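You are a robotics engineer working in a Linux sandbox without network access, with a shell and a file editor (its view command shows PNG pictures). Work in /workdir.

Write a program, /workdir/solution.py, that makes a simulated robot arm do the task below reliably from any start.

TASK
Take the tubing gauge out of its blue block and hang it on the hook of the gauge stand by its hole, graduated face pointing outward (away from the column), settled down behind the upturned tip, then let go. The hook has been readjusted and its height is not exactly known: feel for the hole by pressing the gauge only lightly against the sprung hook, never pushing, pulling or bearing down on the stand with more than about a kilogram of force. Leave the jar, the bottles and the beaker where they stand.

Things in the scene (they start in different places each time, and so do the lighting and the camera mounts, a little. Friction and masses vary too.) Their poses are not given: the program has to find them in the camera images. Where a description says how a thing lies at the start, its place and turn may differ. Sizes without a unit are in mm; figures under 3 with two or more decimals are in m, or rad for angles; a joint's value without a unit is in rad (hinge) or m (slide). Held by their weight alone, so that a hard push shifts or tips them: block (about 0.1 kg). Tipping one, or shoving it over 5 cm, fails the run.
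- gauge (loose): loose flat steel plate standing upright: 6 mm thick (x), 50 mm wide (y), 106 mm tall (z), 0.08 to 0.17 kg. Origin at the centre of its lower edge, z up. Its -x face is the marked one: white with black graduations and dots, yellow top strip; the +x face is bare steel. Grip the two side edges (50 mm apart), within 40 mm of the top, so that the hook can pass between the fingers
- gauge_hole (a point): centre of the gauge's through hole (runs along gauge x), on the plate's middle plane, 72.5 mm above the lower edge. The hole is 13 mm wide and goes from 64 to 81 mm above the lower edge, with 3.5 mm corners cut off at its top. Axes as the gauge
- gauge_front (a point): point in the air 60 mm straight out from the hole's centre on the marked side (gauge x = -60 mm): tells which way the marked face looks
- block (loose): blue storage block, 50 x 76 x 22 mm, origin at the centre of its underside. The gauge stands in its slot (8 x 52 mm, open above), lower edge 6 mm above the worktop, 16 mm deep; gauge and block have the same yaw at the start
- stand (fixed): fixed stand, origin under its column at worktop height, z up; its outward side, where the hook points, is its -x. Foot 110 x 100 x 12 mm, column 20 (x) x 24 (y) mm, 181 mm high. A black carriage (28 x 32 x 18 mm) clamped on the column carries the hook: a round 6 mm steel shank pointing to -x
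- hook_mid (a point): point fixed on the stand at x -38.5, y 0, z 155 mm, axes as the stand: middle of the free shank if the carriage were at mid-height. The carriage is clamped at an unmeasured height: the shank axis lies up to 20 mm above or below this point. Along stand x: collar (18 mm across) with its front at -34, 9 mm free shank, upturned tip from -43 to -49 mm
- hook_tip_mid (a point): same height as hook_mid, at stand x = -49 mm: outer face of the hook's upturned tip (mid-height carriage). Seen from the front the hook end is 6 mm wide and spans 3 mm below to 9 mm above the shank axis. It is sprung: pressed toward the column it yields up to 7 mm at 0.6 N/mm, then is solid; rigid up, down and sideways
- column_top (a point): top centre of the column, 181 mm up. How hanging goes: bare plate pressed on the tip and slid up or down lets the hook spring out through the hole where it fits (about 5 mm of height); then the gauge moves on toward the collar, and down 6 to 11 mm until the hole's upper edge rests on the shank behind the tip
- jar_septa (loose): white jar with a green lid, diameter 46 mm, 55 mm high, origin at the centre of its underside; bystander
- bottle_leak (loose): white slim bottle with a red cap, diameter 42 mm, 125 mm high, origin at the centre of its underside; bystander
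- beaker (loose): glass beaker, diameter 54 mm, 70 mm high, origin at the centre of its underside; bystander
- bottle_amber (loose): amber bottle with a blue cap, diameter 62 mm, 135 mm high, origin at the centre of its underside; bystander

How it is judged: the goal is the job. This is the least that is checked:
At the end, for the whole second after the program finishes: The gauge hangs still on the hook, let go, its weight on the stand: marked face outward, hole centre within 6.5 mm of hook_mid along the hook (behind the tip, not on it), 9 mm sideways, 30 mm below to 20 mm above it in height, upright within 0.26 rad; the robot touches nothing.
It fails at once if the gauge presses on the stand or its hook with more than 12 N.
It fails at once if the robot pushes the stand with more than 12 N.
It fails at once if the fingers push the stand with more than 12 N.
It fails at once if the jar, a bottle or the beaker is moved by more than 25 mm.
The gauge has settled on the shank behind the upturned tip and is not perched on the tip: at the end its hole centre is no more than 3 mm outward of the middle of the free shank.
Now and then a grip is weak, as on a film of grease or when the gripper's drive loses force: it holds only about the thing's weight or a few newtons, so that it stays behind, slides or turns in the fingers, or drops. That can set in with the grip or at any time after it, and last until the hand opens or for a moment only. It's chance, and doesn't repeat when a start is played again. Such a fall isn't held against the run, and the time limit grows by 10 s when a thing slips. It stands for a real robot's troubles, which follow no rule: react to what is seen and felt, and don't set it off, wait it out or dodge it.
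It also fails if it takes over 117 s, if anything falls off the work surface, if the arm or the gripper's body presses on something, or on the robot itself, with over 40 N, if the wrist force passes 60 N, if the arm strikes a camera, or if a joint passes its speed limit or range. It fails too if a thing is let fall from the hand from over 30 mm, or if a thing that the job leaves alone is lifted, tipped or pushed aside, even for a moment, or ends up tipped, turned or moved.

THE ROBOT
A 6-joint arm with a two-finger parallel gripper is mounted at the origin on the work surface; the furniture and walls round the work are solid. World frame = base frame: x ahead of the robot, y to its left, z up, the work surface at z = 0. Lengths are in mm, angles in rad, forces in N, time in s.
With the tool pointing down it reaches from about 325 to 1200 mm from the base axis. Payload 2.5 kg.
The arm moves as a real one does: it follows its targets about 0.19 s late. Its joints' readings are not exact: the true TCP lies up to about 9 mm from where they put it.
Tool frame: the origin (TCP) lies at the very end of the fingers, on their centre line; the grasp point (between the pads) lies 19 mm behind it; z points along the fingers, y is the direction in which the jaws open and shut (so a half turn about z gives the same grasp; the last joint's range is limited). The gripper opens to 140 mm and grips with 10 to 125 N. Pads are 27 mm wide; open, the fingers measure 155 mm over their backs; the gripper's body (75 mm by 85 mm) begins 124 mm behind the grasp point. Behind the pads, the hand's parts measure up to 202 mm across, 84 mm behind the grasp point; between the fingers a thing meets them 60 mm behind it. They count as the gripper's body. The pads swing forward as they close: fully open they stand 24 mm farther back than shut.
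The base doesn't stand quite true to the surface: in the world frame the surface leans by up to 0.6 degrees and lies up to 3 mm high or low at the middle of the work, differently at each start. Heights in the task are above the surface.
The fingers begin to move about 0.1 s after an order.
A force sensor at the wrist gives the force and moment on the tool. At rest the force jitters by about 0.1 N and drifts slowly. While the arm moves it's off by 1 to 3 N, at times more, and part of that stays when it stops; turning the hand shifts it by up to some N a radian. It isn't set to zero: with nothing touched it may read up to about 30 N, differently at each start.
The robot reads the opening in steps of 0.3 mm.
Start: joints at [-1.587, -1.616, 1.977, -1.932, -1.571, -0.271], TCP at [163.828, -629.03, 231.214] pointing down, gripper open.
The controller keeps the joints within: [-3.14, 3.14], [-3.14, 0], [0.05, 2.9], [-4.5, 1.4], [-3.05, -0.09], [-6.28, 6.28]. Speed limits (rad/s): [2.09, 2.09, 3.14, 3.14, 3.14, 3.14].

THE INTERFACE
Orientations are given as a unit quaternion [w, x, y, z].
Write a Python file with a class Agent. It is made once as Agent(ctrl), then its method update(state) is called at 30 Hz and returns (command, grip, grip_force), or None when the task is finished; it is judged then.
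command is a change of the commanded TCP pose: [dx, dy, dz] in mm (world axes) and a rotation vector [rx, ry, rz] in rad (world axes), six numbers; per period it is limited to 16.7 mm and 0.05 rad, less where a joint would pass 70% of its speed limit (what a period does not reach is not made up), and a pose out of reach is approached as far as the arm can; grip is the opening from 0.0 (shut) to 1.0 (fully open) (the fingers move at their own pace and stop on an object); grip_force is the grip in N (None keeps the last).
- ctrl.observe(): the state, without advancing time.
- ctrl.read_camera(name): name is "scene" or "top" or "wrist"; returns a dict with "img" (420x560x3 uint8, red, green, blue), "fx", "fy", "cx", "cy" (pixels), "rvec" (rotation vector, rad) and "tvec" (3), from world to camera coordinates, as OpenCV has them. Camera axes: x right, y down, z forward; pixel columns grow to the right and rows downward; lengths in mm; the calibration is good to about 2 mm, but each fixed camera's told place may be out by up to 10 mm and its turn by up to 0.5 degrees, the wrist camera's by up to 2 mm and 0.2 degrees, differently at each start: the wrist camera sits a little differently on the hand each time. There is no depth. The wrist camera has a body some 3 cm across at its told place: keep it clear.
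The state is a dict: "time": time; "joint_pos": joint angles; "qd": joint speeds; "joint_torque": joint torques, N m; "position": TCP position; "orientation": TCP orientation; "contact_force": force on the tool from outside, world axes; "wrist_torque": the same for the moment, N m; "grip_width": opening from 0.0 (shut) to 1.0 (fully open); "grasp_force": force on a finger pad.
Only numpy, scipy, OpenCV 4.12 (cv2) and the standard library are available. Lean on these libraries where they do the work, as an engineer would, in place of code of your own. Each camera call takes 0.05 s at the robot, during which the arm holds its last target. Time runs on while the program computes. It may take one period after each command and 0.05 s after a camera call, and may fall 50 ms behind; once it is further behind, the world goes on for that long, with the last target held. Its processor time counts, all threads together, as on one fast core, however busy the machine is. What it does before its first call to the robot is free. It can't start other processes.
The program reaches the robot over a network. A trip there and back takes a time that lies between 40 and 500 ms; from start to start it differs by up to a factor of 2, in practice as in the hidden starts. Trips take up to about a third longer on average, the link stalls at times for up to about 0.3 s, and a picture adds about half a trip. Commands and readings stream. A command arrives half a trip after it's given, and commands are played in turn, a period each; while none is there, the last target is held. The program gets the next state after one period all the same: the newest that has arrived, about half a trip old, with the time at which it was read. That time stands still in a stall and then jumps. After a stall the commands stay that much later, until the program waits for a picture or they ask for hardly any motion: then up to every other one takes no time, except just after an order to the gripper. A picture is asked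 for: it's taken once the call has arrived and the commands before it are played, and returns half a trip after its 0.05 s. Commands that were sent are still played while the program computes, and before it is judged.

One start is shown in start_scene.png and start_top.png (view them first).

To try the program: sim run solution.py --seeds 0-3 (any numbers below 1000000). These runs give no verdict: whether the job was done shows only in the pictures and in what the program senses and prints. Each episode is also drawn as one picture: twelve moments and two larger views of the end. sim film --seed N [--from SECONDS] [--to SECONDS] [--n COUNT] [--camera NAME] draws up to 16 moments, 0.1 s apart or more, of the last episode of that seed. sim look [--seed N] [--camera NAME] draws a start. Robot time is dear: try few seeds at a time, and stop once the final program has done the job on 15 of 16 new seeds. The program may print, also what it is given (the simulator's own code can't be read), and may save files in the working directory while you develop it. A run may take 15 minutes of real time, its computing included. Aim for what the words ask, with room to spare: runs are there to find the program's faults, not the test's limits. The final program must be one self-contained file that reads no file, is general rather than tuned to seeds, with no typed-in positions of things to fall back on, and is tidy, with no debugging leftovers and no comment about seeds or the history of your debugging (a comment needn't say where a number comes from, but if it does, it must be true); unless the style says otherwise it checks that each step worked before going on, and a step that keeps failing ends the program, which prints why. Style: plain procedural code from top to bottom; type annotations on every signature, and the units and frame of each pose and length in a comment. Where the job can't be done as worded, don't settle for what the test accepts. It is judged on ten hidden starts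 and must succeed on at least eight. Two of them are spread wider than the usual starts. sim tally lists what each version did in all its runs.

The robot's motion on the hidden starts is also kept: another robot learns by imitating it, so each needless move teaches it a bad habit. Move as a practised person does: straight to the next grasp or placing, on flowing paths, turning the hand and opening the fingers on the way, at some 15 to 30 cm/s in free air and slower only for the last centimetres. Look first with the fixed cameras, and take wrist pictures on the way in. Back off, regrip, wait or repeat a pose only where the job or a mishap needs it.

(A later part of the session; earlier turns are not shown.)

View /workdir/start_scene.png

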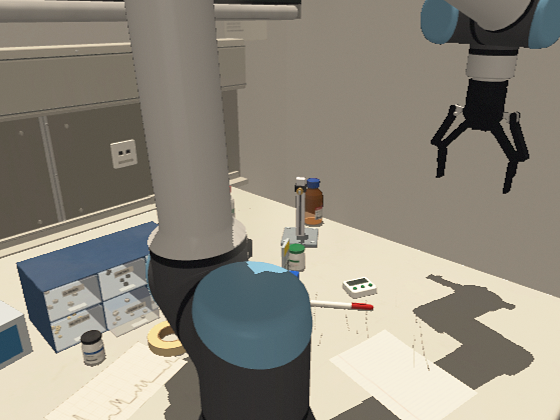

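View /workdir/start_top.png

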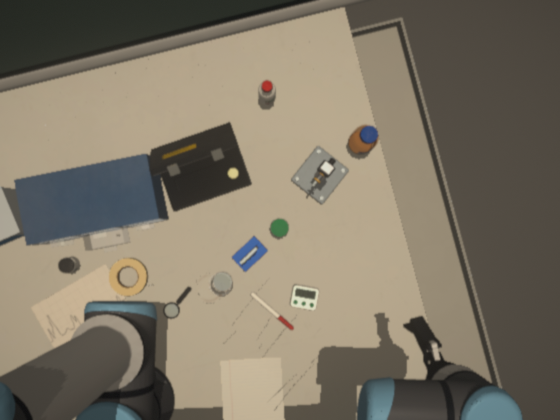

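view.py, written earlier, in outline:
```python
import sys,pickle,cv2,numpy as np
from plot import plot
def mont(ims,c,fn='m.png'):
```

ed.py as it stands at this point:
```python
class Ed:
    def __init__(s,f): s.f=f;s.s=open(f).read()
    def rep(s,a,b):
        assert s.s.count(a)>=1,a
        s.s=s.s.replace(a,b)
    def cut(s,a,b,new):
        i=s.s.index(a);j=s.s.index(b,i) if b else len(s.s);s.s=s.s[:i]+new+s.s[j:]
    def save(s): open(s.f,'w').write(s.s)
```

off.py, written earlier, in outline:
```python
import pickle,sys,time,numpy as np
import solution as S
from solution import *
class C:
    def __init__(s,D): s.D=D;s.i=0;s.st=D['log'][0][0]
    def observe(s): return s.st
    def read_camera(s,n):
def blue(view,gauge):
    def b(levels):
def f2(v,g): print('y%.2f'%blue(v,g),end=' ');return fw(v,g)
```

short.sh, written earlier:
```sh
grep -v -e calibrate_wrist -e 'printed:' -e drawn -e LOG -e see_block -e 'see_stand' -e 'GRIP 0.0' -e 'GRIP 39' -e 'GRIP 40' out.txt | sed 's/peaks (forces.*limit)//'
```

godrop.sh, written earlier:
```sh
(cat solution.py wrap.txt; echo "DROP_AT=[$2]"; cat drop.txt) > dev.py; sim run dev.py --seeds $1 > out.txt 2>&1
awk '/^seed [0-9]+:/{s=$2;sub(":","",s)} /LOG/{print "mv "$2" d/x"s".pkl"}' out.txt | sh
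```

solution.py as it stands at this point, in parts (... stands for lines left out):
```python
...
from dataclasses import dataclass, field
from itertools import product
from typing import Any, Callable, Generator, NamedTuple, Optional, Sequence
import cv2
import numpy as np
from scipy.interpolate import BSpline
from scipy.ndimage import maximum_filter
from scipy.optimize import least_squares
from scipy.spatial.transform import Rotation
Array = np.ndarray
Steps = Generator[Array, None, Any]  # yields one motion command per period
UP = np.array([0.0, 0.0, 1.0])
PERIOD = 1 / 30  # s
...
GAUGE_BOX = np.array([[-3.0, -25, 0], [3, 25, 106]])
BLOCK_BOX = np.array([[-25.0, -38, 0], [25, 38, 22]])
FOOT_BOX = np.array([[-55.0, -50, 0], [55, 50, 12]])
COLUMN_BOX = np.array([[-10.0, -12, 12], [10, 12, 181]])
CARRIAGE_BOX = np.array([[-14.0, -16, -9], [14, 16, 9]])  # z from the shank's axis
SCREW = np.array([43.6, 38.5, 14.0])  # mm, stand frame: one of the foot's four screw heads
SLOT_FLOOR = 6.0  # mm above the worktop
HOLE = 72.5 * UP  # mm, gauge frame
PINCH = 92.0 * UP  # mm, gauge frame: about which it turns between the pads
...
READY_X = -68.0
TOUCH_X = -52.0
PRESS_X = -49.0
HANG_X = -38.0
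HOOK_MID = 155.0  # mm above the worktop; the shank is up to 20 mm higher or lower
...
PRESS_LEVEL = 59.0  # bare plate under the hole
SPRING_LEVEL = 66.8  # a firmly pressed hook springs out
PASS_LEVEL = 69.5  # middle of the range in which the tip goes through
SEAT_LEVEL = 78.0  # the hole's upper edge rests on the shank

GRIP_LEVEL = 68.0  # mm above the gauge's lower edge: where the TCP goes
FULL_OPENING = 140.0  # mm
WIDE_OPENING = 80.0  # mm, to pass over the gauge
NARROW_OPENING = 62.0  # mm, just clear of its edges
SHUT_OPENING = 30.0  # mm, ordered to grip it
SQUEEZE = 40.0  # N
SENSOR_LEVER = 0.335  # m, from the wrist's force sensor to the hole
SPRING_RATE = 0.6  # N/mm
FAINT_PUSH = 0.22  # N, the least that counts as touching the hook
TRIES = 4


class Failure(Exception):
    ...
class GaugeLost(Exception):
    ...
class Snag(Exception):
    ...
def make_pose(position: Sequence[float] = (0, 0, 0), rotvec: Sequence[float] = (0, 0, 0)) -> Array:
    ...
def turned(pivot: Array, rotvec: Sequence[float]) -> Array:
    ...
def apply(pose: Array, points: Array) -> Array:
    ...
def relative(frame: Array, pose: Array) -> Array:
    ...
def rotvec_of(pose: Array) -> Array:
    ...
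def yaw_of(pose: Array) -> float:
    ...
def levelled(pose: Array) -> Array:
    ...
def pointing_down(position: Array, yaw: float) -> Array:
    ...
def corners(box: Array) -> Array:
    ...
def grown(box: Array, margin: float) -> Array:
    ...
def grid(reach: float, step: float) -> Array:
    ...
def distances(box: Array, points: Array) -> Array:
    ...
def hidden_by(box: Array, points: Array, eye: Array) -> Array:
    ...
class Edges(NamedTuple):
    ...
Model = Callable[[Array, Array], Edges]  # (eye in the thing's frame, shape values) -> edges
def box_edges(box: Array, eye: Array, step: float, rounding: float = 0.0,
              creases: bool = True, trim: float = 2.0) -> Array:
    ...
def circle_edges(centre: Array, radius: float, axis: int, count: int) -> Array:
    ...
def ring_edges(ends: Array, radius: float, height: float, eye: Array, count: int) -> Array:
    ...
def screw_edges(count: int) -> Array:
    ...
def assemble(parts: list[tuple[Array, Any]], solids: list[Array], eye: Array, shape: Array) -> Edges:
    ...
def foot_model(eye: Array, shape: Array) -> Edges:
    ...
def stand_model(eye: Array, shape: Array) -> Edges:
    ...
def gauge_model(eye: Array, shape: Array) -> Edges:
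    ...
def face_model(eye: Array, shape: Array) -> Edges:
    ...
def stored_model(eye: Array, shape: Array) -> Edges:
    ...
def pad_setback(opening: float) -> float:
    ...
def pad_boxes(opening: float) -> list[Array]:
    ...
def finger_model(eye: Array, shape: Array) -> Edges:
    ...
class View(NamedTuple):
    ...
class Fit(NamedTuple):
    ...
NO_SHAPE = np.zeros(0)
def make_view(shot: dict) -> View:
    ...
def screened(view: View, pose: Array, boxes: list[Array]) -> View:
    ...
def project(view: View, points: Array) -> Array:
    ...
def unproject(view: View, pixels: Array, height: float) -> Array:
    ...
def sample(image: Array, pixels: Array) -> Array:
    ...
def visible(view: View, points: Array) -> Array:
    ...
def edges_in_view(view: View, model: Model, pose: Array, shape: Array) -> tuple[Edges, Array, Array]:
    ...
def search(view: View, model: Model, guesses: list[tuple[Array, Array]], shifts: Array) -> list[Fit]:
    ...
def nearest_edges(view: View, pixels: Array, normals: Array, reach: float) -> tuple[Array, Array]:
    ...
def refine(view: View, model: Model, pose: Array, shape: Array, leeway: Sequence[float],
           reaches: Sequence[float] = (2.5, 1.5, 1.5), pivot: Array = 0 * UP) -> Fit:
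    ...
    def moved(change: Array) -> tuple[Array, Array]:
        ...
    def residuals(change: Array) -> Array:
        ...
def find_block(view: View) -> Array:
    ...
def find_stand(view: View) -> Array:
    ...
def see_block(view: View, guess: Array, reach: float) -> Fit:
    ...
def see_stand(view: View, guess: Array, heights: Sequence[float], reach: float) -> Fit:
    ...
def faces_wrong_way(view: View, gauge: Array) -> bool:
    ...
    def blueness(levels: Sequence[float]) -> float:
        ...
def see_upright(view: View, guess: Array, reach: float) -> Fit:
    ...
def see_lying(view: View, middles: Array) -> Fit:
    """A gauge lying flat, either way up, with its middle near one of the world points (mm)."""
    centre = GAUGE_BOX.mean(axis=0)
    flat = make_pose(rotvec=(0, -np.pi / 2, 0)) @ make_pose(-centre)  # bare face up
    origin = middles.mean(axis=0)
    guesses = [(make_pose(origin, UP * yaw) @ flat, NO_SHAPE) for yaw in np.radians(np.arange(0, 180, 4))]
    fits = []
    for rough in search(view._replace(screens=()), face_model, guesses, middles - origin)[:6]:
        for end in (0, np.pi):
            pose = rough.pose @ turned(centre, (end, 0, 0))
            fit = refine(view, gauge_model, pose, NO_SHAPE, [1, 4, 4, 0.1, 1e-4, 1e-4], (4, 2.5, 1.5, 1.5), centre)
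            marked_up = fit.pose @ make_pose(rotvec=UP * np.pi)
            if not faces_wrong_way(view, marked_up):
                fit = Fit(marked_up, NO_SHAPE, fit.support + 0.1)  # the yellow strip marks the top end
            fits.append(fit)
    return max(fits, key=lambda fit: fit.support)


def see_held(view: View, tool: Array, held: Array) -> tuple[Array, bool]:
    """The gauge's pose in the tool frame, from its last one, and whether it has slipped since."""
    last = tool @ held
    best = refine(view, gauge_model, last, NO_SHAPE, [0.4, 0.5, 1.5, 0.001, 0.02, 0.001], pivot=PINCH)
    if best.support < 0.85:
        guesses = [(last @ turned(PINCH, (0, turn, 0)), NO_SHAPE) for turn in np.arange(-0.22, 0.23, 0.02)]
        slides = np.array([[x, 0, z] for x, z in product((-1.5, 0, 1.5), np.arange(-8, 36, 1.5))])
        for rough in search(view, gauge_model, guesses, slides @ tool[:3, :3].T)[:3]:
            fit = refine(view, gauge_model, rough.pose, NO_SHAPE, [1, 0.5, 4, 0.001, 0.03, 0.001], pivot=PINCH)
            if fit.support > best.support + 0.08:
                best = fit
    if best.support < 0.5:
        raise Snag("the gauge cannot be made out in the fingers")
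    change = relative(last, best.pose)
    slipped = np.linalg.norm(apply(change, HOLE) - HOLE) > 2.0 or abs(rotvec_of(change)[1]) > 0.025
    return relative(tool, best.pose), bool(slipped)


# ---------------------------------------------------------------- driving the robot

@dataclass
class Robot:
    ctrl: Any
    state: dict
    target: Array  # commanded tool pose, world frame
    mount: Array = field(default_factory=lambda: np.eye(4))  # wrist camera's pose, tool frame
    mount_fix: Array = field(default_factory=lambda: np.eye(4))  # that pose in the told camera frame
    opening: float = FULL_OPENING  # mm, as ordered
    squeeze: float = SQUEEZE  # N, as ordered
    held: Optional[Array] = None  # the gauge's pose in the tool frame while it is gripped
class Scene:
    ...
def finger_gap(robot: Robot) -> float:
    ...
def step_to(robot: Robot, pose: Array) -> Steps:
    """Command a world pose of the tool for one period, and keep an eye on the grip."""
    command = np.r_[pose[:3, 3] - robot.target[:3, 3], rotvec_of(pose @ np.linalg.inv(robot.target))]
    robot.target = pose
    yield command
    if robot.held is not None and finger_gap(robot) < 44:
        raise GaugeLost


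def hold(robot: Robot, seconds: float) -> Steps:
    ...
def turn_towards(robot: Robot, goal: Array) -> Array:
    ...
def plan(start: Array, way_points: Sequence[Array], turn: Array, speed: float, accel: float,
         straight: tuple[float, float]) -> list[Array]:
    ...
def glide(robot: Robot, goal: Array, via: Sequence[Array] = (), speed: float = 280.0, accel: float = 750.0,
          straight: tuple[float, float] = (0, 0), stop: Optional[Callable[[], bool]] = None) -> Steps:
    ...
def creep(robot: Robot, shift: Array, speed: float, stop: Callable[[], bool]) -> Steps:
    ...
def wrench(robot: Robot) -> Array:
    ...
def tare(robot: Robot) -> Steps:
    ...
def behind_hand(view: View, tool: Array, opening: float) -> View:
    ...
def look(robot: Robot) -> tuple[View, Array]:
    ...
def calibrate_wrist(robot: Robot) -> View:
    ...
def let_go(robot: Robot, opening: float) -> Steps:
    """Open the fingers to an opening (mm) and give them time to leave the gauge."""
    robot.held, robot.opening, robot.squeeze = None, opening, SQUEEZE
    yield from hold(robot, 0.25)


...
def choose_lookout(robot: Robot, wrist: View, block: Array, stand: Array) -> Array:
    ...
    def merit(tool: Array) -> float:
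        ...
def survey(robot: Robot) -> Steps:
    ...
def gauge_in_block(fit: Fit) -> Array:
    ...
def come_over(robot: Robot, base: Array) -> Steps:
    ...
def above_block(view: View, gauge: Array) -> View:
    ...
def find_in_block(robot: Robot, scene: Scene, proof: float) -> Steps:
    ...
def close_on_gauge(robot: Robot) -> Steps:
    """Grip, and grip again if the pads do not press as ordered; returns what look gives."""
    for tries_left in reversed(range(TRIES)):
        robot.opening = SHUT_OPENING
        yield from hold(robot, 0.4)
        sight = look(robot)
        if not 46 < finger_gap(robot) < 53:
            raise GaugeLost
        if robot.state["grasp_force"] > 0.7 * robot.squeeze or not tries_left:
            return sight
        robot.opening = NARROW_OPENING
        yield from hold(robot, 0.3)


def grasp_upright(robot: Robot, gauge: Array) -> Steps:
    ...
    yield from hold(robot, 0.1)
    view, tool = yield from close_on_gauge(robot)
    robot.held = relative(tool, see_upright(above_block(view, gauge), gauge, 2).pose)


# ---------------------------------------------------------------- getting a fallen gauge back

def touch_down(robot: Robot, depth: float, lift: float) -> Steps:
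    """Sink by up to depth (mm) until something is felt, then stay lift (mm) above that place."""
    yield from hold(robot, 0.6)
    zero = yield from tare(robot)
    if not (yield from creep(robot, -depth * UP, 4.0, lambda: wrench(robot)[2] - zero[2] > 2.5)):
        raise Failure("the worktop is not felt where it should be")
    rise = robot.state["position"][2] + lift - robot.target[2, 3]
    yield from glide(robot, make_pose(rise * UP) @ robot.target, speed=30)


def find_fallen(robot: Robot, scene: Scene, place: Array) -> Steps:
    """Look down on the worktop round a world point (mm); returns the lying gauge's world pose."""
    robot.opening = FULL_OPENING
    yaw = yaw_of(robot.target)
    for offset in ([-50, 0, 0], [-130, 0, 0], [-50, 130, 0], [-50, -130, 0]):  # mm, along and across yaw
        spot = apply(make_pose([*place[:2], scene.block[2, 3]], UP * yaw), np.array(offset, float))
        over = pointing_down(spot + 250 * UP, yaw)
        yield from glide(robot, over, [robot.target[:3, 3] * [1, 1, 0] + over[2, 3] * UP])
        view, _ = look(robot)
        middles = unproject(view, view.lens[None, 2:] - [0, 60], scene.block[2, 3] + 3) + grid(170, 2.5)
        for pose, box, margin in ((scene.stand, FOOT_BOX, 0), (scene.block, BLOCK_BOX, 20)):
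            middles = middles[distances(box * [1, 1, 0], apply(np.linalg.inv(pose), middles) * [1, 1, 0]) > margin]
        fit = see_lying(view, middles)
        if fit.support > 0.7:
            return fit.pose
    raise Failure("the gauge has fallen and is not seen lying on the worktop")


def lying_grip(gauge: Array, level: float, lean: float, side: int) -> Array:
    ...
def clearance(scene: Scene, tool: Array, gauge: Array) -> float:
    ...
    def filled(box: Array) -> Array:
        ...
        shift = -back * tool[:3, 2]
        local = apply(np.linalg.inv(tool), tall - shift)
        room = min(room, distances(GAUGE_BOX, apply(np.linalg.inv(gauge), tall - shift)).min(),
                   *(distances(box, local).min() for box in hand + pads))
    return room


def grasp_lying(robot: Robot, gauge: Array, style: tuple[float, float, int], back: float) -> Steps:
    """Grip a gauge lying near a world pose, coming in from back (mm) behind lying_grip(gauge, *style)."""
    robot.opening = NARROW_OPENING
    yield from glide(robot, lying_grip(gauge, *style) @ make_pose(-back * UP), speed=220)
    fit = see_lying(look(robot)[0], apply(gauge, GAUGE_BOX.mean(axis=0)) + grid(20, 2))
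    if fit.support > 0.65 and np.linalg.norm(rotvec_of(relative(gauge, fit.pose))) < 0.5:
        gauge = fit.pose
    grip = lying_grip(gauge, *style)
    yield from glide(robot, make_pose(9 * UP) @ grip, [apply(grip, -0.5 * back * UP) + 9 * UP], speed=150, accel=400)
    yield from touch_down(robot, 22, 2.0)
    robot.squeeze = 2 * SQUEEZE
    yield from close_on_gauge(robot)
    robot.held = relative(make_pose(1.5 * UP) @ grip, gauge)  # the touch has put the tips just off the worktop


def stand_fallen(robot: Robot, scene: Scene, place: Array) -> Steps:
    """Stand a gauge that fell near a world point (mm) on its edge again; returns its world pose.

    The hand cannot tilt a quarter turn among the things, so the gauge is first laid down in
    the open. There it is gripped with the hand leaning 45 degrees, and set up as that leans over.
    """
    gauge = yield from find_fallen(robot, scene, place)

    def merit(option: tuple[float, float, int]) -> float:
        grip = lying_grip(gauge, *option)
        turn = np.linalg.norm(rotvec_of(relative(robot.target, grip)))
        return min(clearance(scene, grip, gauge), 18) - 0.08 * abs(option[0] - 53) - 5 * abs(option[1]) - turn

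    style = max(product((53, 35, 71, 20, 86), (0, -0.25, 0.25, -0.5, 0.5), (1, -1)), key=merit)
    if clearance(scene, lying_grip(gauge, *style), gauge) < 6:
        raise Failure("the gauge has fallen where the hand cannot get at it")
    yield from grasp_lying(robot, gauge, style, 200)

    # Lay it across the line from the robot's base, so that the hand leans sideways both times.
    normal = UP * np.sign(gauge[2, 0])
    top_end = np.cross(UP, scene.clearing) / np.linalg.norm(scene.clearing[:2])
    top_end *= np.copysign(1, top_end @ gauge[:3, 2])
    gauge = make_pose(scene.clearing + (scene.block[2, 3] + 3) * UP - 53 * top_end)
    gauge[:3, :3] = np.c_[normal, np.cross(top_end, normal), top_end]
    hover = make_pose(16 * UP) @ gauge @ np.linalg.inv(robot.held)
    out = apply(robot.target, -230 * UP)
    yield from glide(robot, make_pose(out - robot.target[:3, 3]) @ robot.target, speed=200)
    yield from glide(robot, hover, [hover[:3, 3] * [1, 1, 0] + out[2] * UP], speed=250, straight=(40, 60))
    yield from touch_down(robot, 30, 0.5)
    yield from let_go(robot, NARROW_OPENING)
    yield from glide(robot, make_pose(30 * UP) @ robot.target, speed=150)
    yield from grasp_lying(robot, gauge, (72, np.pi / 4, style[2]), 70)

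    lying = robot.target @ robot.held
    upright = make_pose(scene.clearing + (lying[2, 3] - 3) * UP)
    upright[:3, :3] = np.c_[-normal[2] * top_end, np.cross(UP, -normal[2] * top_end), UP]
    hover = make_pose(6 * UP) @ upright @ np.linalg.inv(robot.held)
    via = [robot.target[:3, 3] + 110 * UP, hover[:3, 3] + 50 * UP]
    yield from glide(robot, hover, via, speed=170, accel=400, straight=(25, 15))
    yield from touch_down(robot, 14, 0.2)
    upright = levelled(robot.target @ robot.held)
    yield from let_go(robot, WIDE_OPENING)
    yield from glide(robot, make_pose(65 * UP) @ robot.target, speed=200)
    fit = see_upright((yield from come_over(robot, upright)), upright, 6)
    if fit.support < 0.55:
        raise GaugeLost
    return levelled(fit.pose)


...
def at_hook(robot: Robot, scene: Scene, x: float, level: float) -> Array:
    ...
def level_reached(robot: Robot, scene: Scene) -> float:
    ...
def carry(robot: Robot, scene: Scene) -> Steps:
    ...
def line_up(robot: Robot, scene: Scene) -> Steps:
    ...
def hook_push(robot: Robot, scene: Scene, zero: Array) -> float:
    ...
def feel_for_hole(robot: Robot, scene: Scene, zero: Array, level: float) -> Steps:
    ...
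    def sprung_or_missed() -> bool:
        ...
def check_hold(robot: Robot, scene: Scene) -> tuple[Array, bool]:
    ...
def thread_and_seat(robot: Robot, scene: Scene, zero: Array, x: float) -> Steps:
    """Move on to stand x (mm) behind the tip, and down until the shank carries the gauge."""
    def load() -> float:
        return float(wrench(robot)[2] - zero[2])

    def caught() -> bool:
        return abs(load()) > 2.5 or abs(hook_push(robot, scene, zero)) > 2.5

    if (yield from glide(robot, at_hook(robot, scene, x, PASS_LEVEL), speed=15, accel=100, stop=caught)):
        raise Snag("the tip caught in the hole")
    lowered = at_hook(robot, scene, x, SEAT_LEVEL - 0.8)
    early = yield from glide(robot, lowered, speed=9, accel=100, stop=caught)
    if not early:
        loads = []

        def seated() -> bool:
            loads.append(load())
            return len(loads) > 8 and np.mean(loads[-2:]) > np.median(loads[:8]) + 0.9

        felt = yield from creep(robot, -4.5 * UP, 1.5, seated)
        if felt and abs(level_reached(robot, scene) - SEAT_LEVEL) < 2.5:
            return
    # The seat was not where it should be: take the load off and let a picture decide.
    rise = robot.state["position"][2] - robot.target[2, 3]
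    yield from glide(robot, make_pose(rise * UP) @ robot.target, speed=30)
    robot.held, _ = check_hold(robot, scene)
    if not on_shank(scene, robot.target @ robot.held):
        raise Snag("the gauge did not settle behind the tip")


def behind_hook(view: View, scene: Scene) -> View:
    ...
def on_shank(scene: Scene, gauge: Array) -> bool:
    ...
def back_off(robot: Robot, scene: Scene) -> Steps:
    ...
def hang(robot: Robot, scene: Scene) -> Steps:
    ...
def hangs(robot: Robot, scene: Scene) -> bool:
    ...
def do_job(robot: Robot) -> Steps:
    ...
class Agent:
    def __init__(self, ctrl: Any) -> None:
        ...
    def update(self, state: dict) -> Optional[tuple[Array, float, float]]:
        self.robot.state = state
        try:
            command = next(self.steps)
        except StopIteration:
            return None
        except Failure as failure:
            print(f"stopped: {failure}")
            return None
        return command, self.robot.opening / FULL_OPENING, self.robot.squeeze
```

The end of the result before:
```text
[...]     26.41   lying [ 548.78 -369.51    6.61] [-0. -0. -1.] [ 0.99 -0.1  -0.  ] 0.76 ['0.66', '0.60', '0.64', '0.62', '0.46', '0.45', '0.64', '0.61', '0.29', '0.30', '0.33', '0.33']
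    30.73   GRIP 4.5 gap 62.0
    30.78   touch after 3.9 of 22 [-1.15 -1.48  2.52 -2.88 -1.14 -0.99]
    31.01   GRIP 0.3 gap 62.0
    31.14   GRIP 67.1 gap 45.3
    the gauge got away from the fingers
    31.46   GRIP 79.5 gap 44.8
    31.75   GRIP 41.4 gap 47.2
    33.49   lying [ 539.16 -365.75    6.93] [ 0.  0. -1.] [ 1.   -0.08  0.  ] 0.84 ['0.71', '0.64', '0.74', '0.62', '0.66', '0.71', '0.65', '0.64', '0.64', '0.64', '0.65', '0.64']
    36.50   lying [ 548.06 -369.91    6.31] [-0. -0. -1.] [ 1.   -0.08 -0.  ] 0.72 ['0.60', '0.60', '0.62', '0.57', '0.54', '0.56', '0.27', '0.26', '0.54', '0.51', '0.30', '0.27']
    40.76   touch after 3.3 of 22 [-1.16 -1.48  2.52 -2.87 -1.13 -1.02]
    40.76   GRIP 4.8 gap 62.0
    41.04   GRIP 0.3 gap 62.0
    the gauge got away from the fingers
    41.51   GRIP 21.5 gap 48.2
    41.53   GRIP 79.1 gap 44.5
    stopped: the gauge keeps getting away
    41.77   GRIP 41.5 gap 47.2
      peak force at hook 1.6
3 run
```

```bash
cd /workdir; python3 -c "
from view import *
ims=[]
for s in (2,4):
    D=pickle.load(open(f'd/x{s}.pkl','rb'))
    ims+=[crop(D['shots'][i][1]['img'],p) for n,i,p in D['fits'] if n=='lying'][:5]
mont(ims,5)
pan=[]
for s,a,b in ((2,19,23),(4,19.3,23)):
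    L=[l for l in pickle.load(open(f'd/x{s}.pkl','rb'))['log'] if a<l[0]['time']<b]
    g=lambda k:np.array([l[0][k] for l in L]);t=g('time')
    pan+=[('z',t,np.clip(np.c_[g('position')[:,2],[l[1][2,3] for l in L]],-20,15)),('F',t,np.c_[g('contact_force')-g('contact_force')[0],g('grip_width')*140-45])]
plot('p.png',pan)"
```

View /workdir/m.png

View /workdir/p.png

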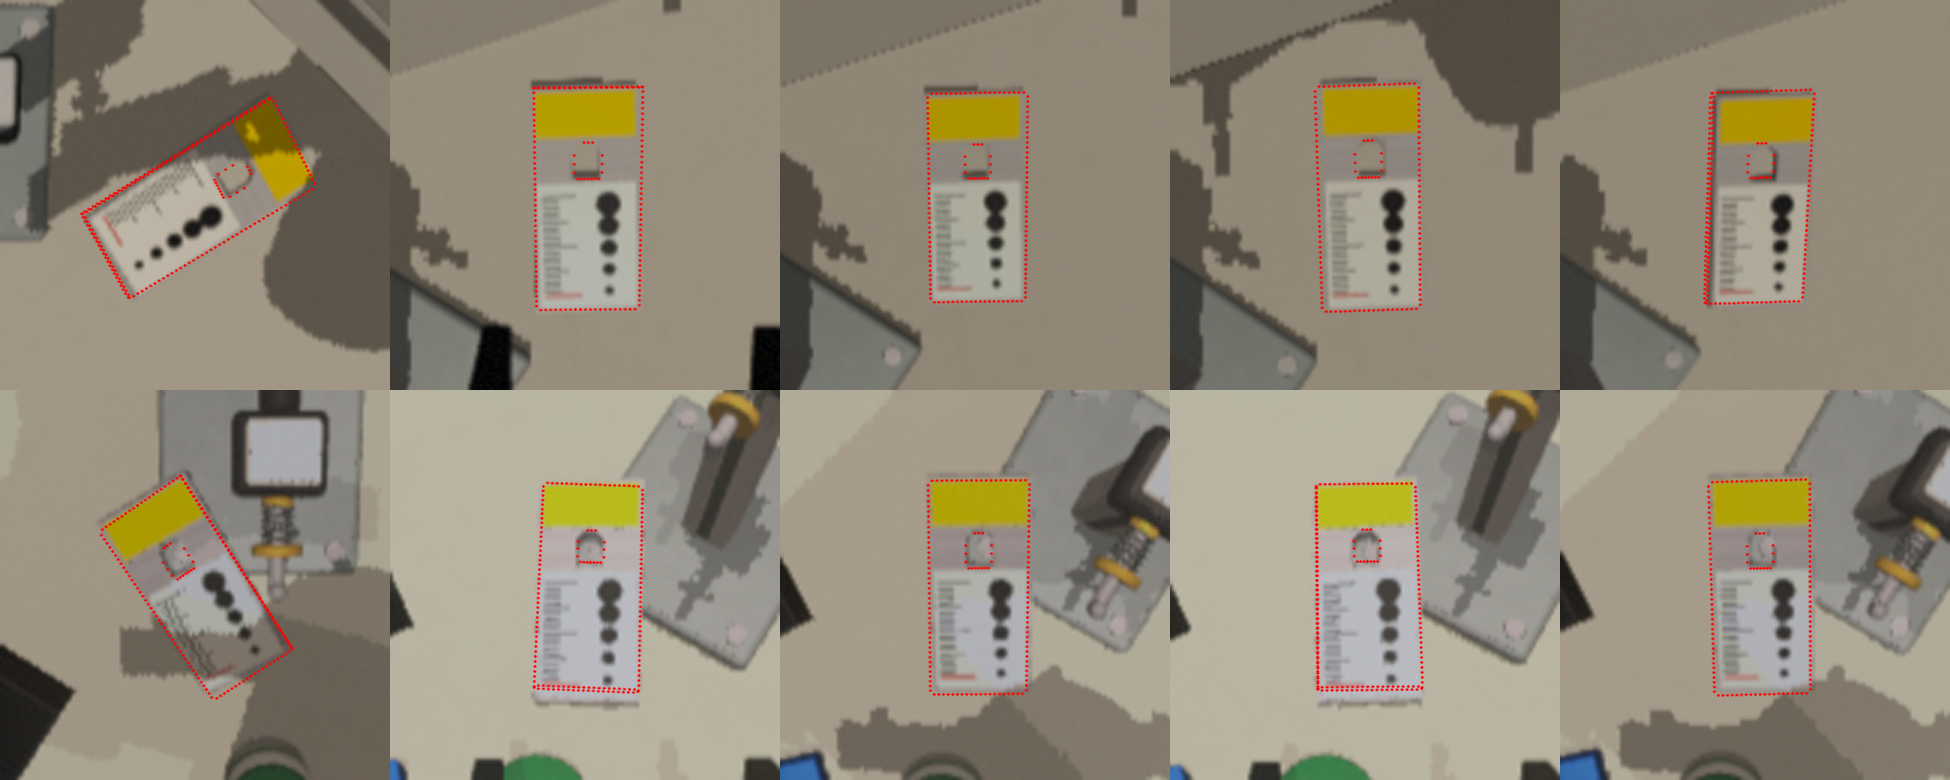

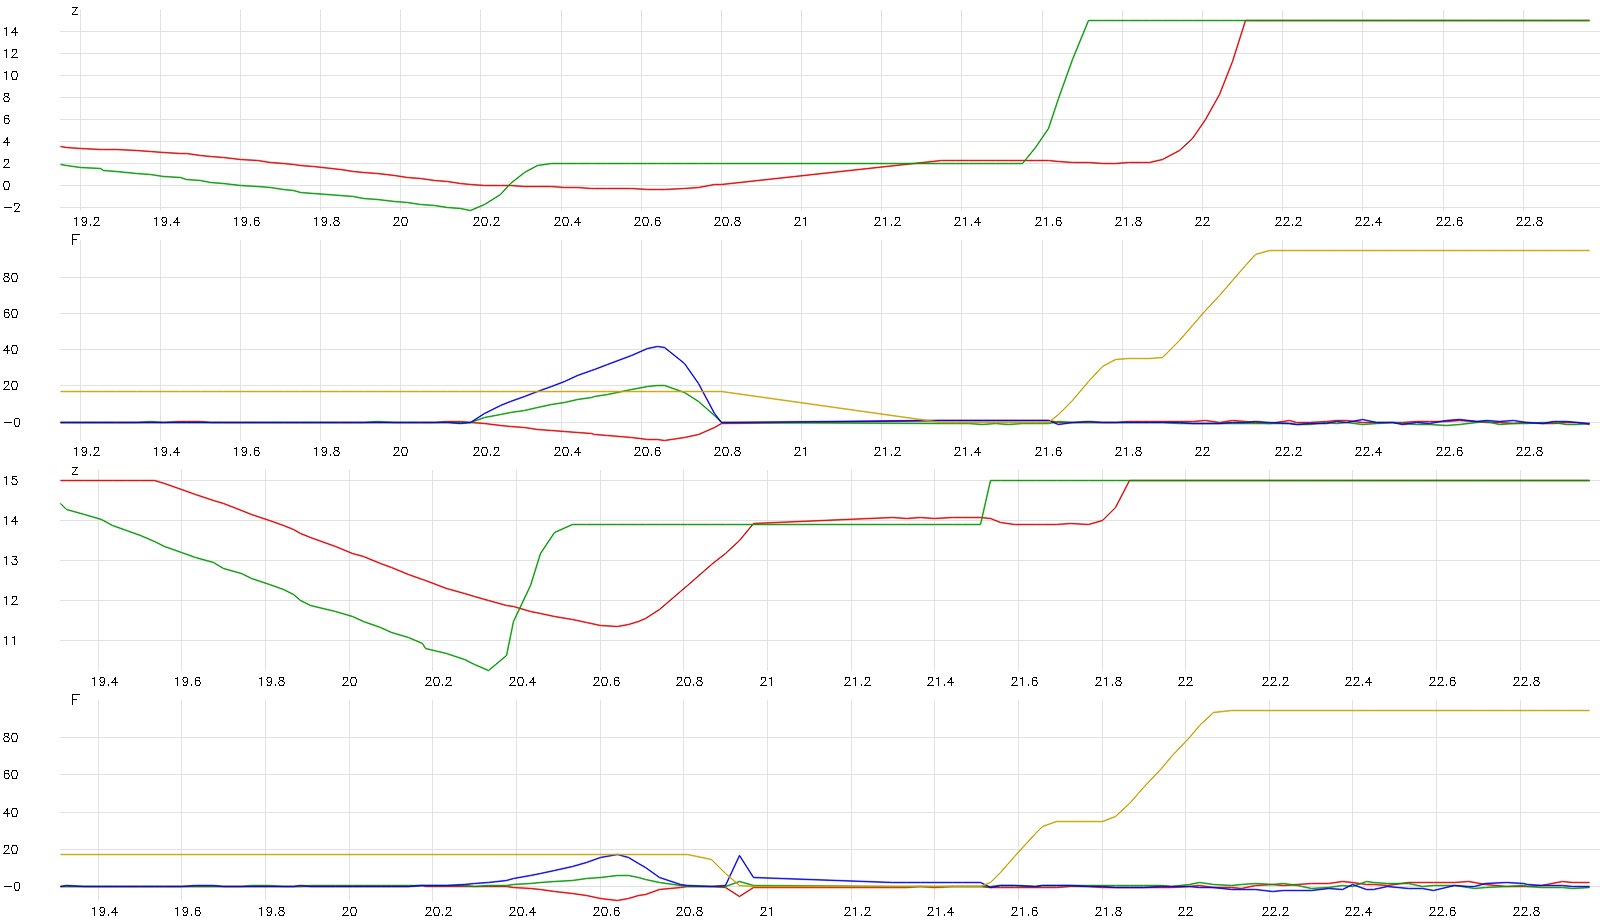

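```bash
cd /workdir; python3 - <<'E'
from ed import Ed
e=Ed('part_a.py')
e.rep("[1, 4, 4, 0.1, 1e-4, 1e-4]","[0.1, 4, 4, 0.1, 1e-4, 1e-4]")
e.rep("SQUEEZE = 40.0  # N\n","EMPTY_GAP = 42.0  # mm: fingers closer than this hold nothing\nSQUEEZE = 40.0  # N\n")
e.save()
e=Ed('part_b.py')
e.rep("    squeeze: float = SQUEEZE  # N, as ordered\n","")
e.rep("robot.held, robot.opening, robot.squeeze = None, opening, SQUEEZE","robot.held, robot.opening = None, opening")
e.rep("    robot.squeeze = 2 * SQUEEZE\n","");e.rep("0.7 * robot.squeeze","0.7 * SQUEEZE");e.rep("self.robot.squeeze","SQUEEZE")
e.rep("finger_gap(robot) < 44","finger_gap(robot) < EMPTY_GAP");e.rep("not 46 < finger_gap(robot) < 53","not EMPTY_GAP < finger_gap(robot) < 54")
e.rep('''def touch_down(robot: Robot, depth: float, lift: float) -> Steps:
    """Sink by up to depth (mm) until something is felt, then stay lift (mm) above that place."""''','''def touch_down(robot: Robot, depth: float, speed: float, lift: float) -> Steps:
    """Sink (mm/s) by up to depth (mm) until something is felt, then stay lift (mm) above that place."""''')
e.rep("-depth * UP, 4.0, lambda: wrench(robot)[2] - zero[2] > 2.5","-depth * UP, speed, lambda: wrench(robot)[2] - zero[2] > 2")
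e.rep("    yield from glide(robot, make_pose(rise * UP) @ robot.target, speed=30)\n\n\ndef find_fallen","    yield from glide(robot, make_pose(rise * UP) @ robot.target, speed=30)\n    yield from hold(robot, 0.2)\n\n\ndef find_fallen")
e.rep("touch_down(robot, 22, 2.0)","touch_down(robot, 18, 1.8, 2.0)");e.rep("touch_down(robot, 30, 0.5)","touch_down(robot, 26, 2.5, 0.7)");e.rep("touch_down(robot, 14, 0.2)","touch_down(robot, 14, 2.0, 0.0)")
e.rep("make_pose(16 * UP) @ gauge","make_pose(14 * UP) @ gauge")
e.rep("scene.block[2, 3] + 3) + grid","scene.block[2, 3] + 4) + grid");e.rep("(scene.block[2, 3] + 3) * UP - 53","(scene.block[2, 3] + 4) * UP - 53")
e.rep("fit.support > 0.65 and np.linalg.norm(rotvec","fit.support > 0.6 and np.linalg.norm(rotvec")
e.rep("    robot.held = relative(make_pose(1.5 * UP) @ grip, gauge)  # the touch has put the tips just off the worktop\n","""    robot.held = relative(make_pose(2 * UP) @ grip, gauge)  # the touch has fixed the tips' height on the plate
""")
e.rep("make_pose(9 * UP) @ grip, [apply(grip, -0.5 * back * UP) + 9 * UP]","make_pose(8 * UP) @ grip, [apply(grip, -0.5 * back * UP) + 8 * UP]")
e.save()
w=Ed('wrap.txt');w.rep("touch_down(robot,d,l)","touch_down(robot,d,v,l)");w.rep("_td(robot,d,l)","_td(robot,d,v,l)");w.rep(">4: print(_t(),'  GRIP",">4 and st['grip_width']<.37: print(_t(),'  GRIP");w.save()
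E
cat part_a.py part_b.py > solution.py; sed -i "s/-e see_block/-e see_block -e see_upright/" short.sh; bash godrop.sh 2-4 70; bash short.sh; grep drawn out.txt
```

```text
seed 2: ran (71.38 s, 3.08 s of it while the program computed)
  : {'wrist_N': 22.25, 'joint_speed': 0.44}
     8.78 DROP ordered 70
     9.32   held [ 1.14 -0.19 -9.51] pitch 0.7 True ['0.53', '0.82', '0.83', '0.82']
    going at the hook again: the gauge cannot be made out in the fingers
    the gauge got away from the fingers
    11.88   lying [ 444.85 -572.03    5.12] [ 0. -0. -1.] [-0.01 -1.    0.  ] 0.77 ['0.58', '0.58', '0.57', '0.56', '0.67', '0.61', '0.41', '0.44', '0.59', '0.59', '0.31', '0.26']
    15.54   lying [ 448.79 -572.4     5.09] [ 0. -0. -1.] [-0.04 -1.    0.  ] 0.67 ['0.45', '0.57', '0.51', '0.54', '0.57', '0.53', '0.57', '0.56', '0.53', '0.51', '0.30', '0.29']
    22.88   touch after 6.8 of 18 [-1.15 -1.27  2.06 -2.36 -1.57  0.47]
    34.42   touch after 13.5 of 26 [-1.64 -1.52  2.38 -2.43 -1.57  1.25]
    34.86   GRIP 27.6 gap 48.2
    36.79   lying [ 136.87 -534.05    5.1 ] [-0. -0. -1.] [-0.96 -0.26  0.  ] 0.68 ['0.58', '0.60', '0.50', '0.50', '0.54', '0.61', '0.53', '0.48', '0.32', '0.35', '0.45', '0.45']
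    44.95   touch after 9.7 of 18 [-2.06 -1.34  2.24 -1.87 -1.03  0.64]
    45.70   GRIP 36.6 gap 46.6
    54.00   touch after 7.8 of 14 [-1.16 -1.39  2.28 -2.31 -2.35  1.79]
    61.57   held [0.28 0.2  0.69] pitch -0.1 False ['0.87']
    64.84   pop: height fix 0.6 push 2.27
    65.50   held [0.15 0.04 0.36] pitch 0.0 False ['0.88']
    68.57   seat 78.4
    68.88   GRIP 17.5 gap 49.6
    69.87   hangs [ 498.59 -462.4    76.05] -35.4 [] 0.88
    the gauge hangs on the hook
      peak force at hook 3.3
seed 3: stopped at 54.28 s: the force at the wrist passed 60 N (54.28 s, 2.82 s of it while the program computed)
  : {'wrist_N': 60.81, 'joint_speed': 0.41}
     9.25   held [0.07 0.22 0.4 ] pitch -0.1 False ['0.82', '0.83', '0.82', '0.83']
     9.55 DROP ordered 70
    the gauge got away from the fingers
    11.74   hangs [ 512.19 -429.45   75.66] -9.6 [] 0.20
    12.92   lying [ 472.4  -409.52    5.27] [-0.  0. -1.] [ 0.93 -0.37 -0.  ] 0.70 ['0.56', '0.56', '0.55', '0.55', '0.60', '0.55', '0.35', '0.35', '0.38', '0.38', '0.28', '0.28']
    16.03   lying [ 475.4  -409.91    5.26] [ 0. -0. -1.] [ 0.91 -0.41  0.  ] 0.78 ['0.68', '0.64', '0.64', '0.54', '0.66', '0.64', '0.49', '0.53', '0.53', '0.50', '0.36', '0.36']
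    24.18   touch after 8.2 of 18 [-1.08 -1.47  2.41 -2.72 -1.42 -0.64]
    37.51   touch after 18.0 of 26 [-1.79 -1.51  2.36 -2.31 -1.35 -2.06]
    37.51   GRIP 43.2 gap 47.7
    37.92   GRIP 7.9 gap 50.1
    40.14   lying [ 155.32 -527.87    5.23] [-0. -0. -1.] [ 0.95  0.3  -0.  ] 0.68 ['0.36', '0.48', '0.57', '0.56', '0.53', '0.58', '0.35', '0.35', '0.28', '0.25', '0.28', '0.24']
    50.25   touch after 13.4 of 18 [-1.11 -1.28  2.32 -2.45 -2.34 -1.35]
seed 4: ran (14.95 s, 2.33 s of it while the program computed)
  : {'wrist_N': 11.6, 'joint_speed': 0.39}
     8.30   held [0.14 0.08 0.34] pitch -0.3 False ['0.96']
     8.85 DROP ordered 70
     9.12   GRIP 17.7 gap 49.6
    the gauge got away from the fingers
    10.78   hangs [ 534.71 -389.22   81.53] -34.3 [] 0.47
    11.78   lying [ 537.8  -369.19    9.21] [ 0.  0. -1.] [1.   0.05 0.  ] 0.85 ['0.69', '0.73', '0.65', '0.67', '0.73', '0.75', '0.68', '0.69', '0.66', '0.64', '0.66', '0.66']
    stopped: the gauge has fallen where the hand cannot get at it
      peak force at hook 1.9
3 run
seed 2 drawn, picture: /workdir/pics/film_34_2.png
seed 3 drawn, picture: /workdir/pics/film_34_3.png
seed 4 drawn, picture: /workdir/pics/film_34_4.png
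```

```bash
cd /workdir; sim film --seed 3 --from 48 --to 54.3 --n 8 --camera wrist; sim film --seed 3 --from 48 --to 54.3 --n 8 --camera scene; grep -A22 'seed 3:' out.txt | tail -8; ls -t pics | head -3
```

View /workdir/pics/film_34_2.png

```text
picture: /workdir/pics/part_0_3.png
picture: /workdir/pics/part_1_3.png
     9.55 DROP ordered 70
     9.92   GRIP 0.0 gap 51.1
    the gauge got away from the fingers
    11.74   hangs [ 512.19 -429.45   75.66] -9.6 [] 0.20
    12.92   lying [ 472.4  -409.52    5.27] [-0.  0. -1.] [ 0.93 -0.37 -0.  ] 0.70 ['0.56', '0.56', '0.55', '0.55', '0.60', '0.55', '0.35', '0.35', '0.38', '0.38', '0.28', '0.28']
    16.03   lying [ 475.4  -409.91    5.26] [ 0. -0. -1.] [ 0.91 -0.41  0.  ] 0.78 ['0.68', '0.64', '0.64', '0.54', '0.66', '0.64', '0.49', '0.53', '0.53', '0.50', '0.36', '0.36']
    24.18   touch after 8.2 of 18 [-1.08 -1.47  2.41 -2.72 -1.42 -0.64]
    25.06   GRIP 39.0 gap 48.0
part_1_3.png
part_0_3.png
film_34_4.png
```

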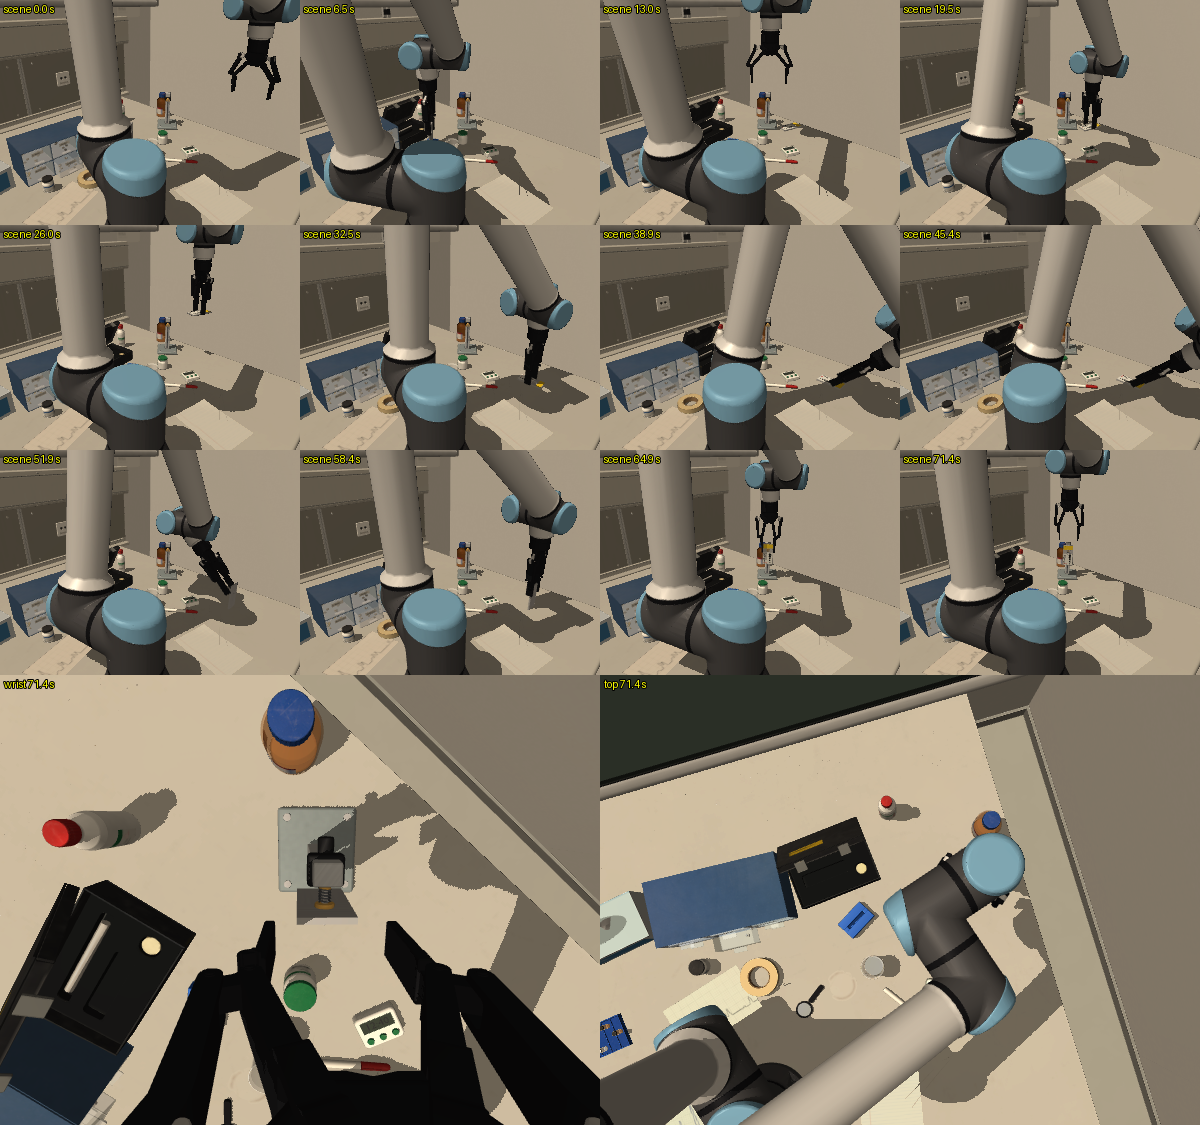

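View /workdir/pics/part_0_3.png

View /workdir/pics/part_1_3.png

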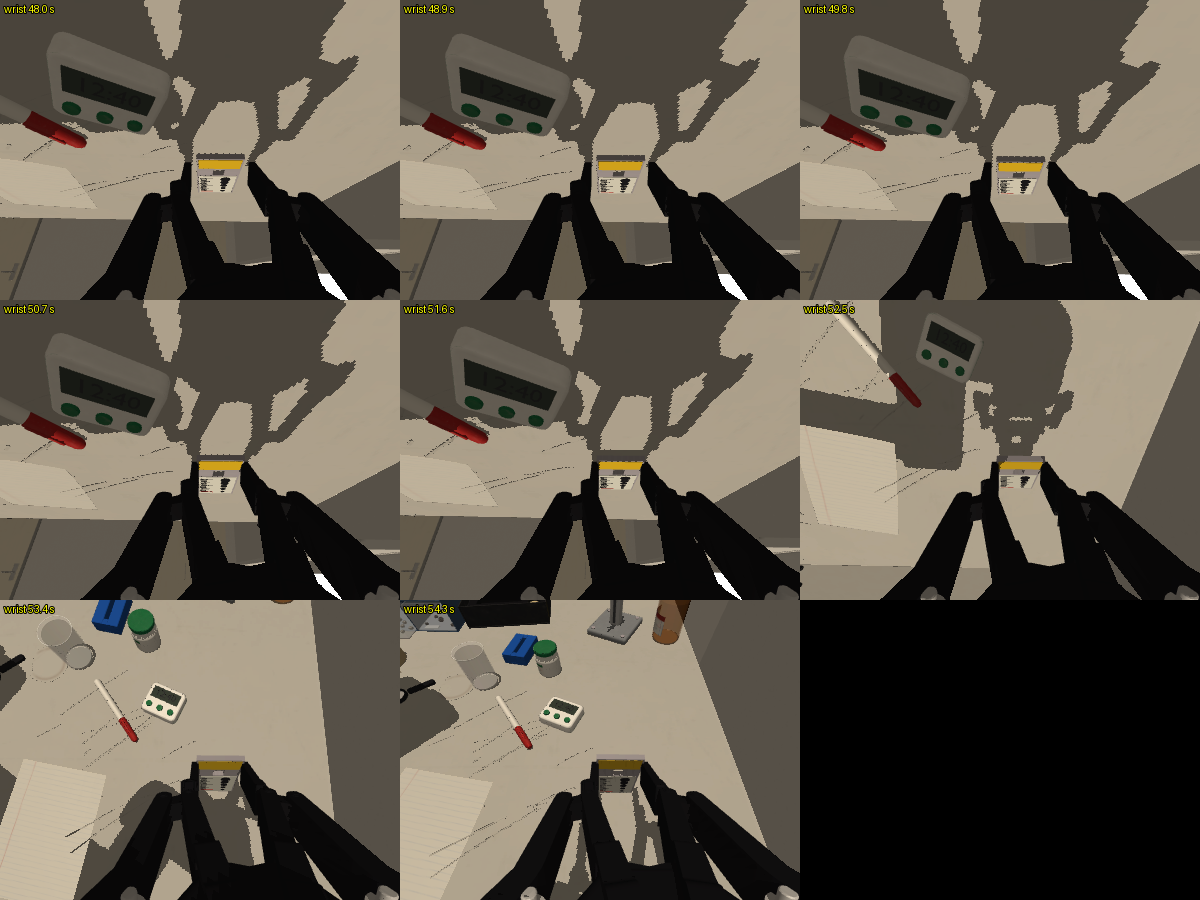

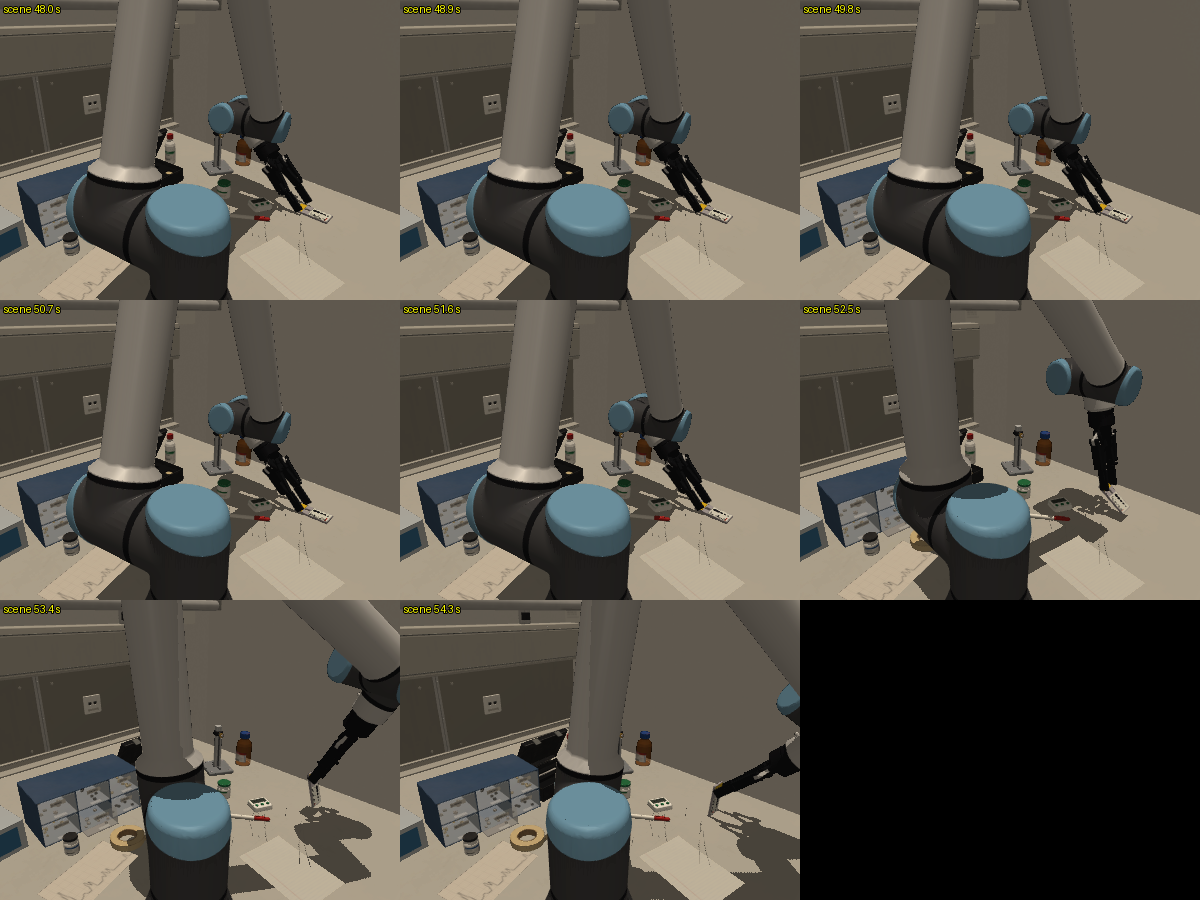

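```bash
cd /workdir; python3 - <<'E'
from ed import Ed
e=Ed('part_b.py')
e.cut("def grasp_lying","def stand_fallen",'''def grasp_lying(robot: Robot, gauge: Array, style: tuple[float, float, int], back: float) -> Steps:
    """Grip a gauge lying near a world pose, coming in from back (mm) behind lying_grip(gauge, *style)."""
    def seen_again(view: View, guess: Array) -> Array:
        fit = see_lying(view, apply(guess, GAUGE_BOX.mean(axis=0)) + grid(20, 2))
        agrees = fit.support > 0.6 and np.linalg.norm(rotvec_of(relative(guess, fit.pose))) < 0.5
        return fit.pose if agrees else guess

    robot.opening = NARROW_OPENING
    behind = lying_grip(gauge, *style) @ make_pose(-back * UP)
    via = robot.target[:3, 3] + UP * max(behind[2, 3] - robot.target[2, 3], 1)
    yield from glide(robot, behind, [via], speed=250, straight=(20, 0))
    gauge = seen_again(look(robot)[0], gauge)
    grip = lying_grip(gauge, *style)
    yield from glide(robot, make_pose(8 * UP) @ grip, [apply(grip, -0.5 * back * UP) + 8 * UP], speed=150, accel=400)
    yield from touch_down(robot, 18, 1.8, 2.0)
    gauge = make_pose((robot.target[2, 3] - 2.0 - grip[2, 3]) * UP) @ gauge  # at the felt worktop's height
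    view, tool = yield from close_on_gauge(robot)
    robot.held = relative(tool, seen_again(view, gauge))


''')
e.rep('''    yield from let_go(robot, NARROW_OPENING)
    yield from glide(robot, make_pose(30 * UP) @ robot.target, speed=150)
    yield from grasp_lying(robot, gauge, (72, np.pi / 4, style[2]), 70)
''','''    gauge[2, 3] = min(gauge[2, 3], (robot.target @ robot.held)[2, 3])
    yield from let_go(robot, NARROW_OPENING)
    camera_up = max(((72, np.pi / 4, side) for side in (1, -1)), key=lambda style: lying_grip(gauge, *style)[2, 0])
    yield from grasp_lying(robot, gauge, camera_up, 90)
''')
e.rep("make_pose(6 * UP) @ upright","make_pose(8 * UP) @ upright");e.rep("touch_down(robot, 14, 2.0, 0.0)","touch_down(robot, 18, 2.0, 0.0)")
e.save()
E
cat part_a.py part_b.py > solution.py
cat > off3.py <<'E'
from off import *
S.refine=rf;S.faces_wrong_way=fw
D=pickle.load(open('d/x4.pkl','rb'));c=C(D);r=Agent(c).robot;g=survey(r)
try:
    while 1: next(g)
except StopIteration as e: sc=e.value
c.i=-1;v,t=look(r);G=see_lying(v,np.array([537.8,-369,9.2])+grid(10,2)).pose
print(apply(relative(sc.stand,G),np.array([[0,0,0],[0,0,106.]])))
for l in (12,20,35,53,71): print(l,[[round(clearance(sc,lying_grip(G,l,a,s),G)) for s in(1,-1)] for a in (0,-.25,-.5,-.75)])
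E
python3 off3.py
```

```text
[[-104.3   -7.7    3.5]
 [ -22.1   59.2    3.5]]
12 [[0, 0], [0, 0], [17, 17], [19, 19]]
20 [[0, 0], [0, 0], [5, 5], [19, 19]]
35 [[0, 0], [0, 0], [0, 0], [0, 0]]
53 [[0, 0], [0, 0], [0, 0], [0, 0]]
71 [[0, 0], [0, 0], [0, 0], [0, 0]]
```

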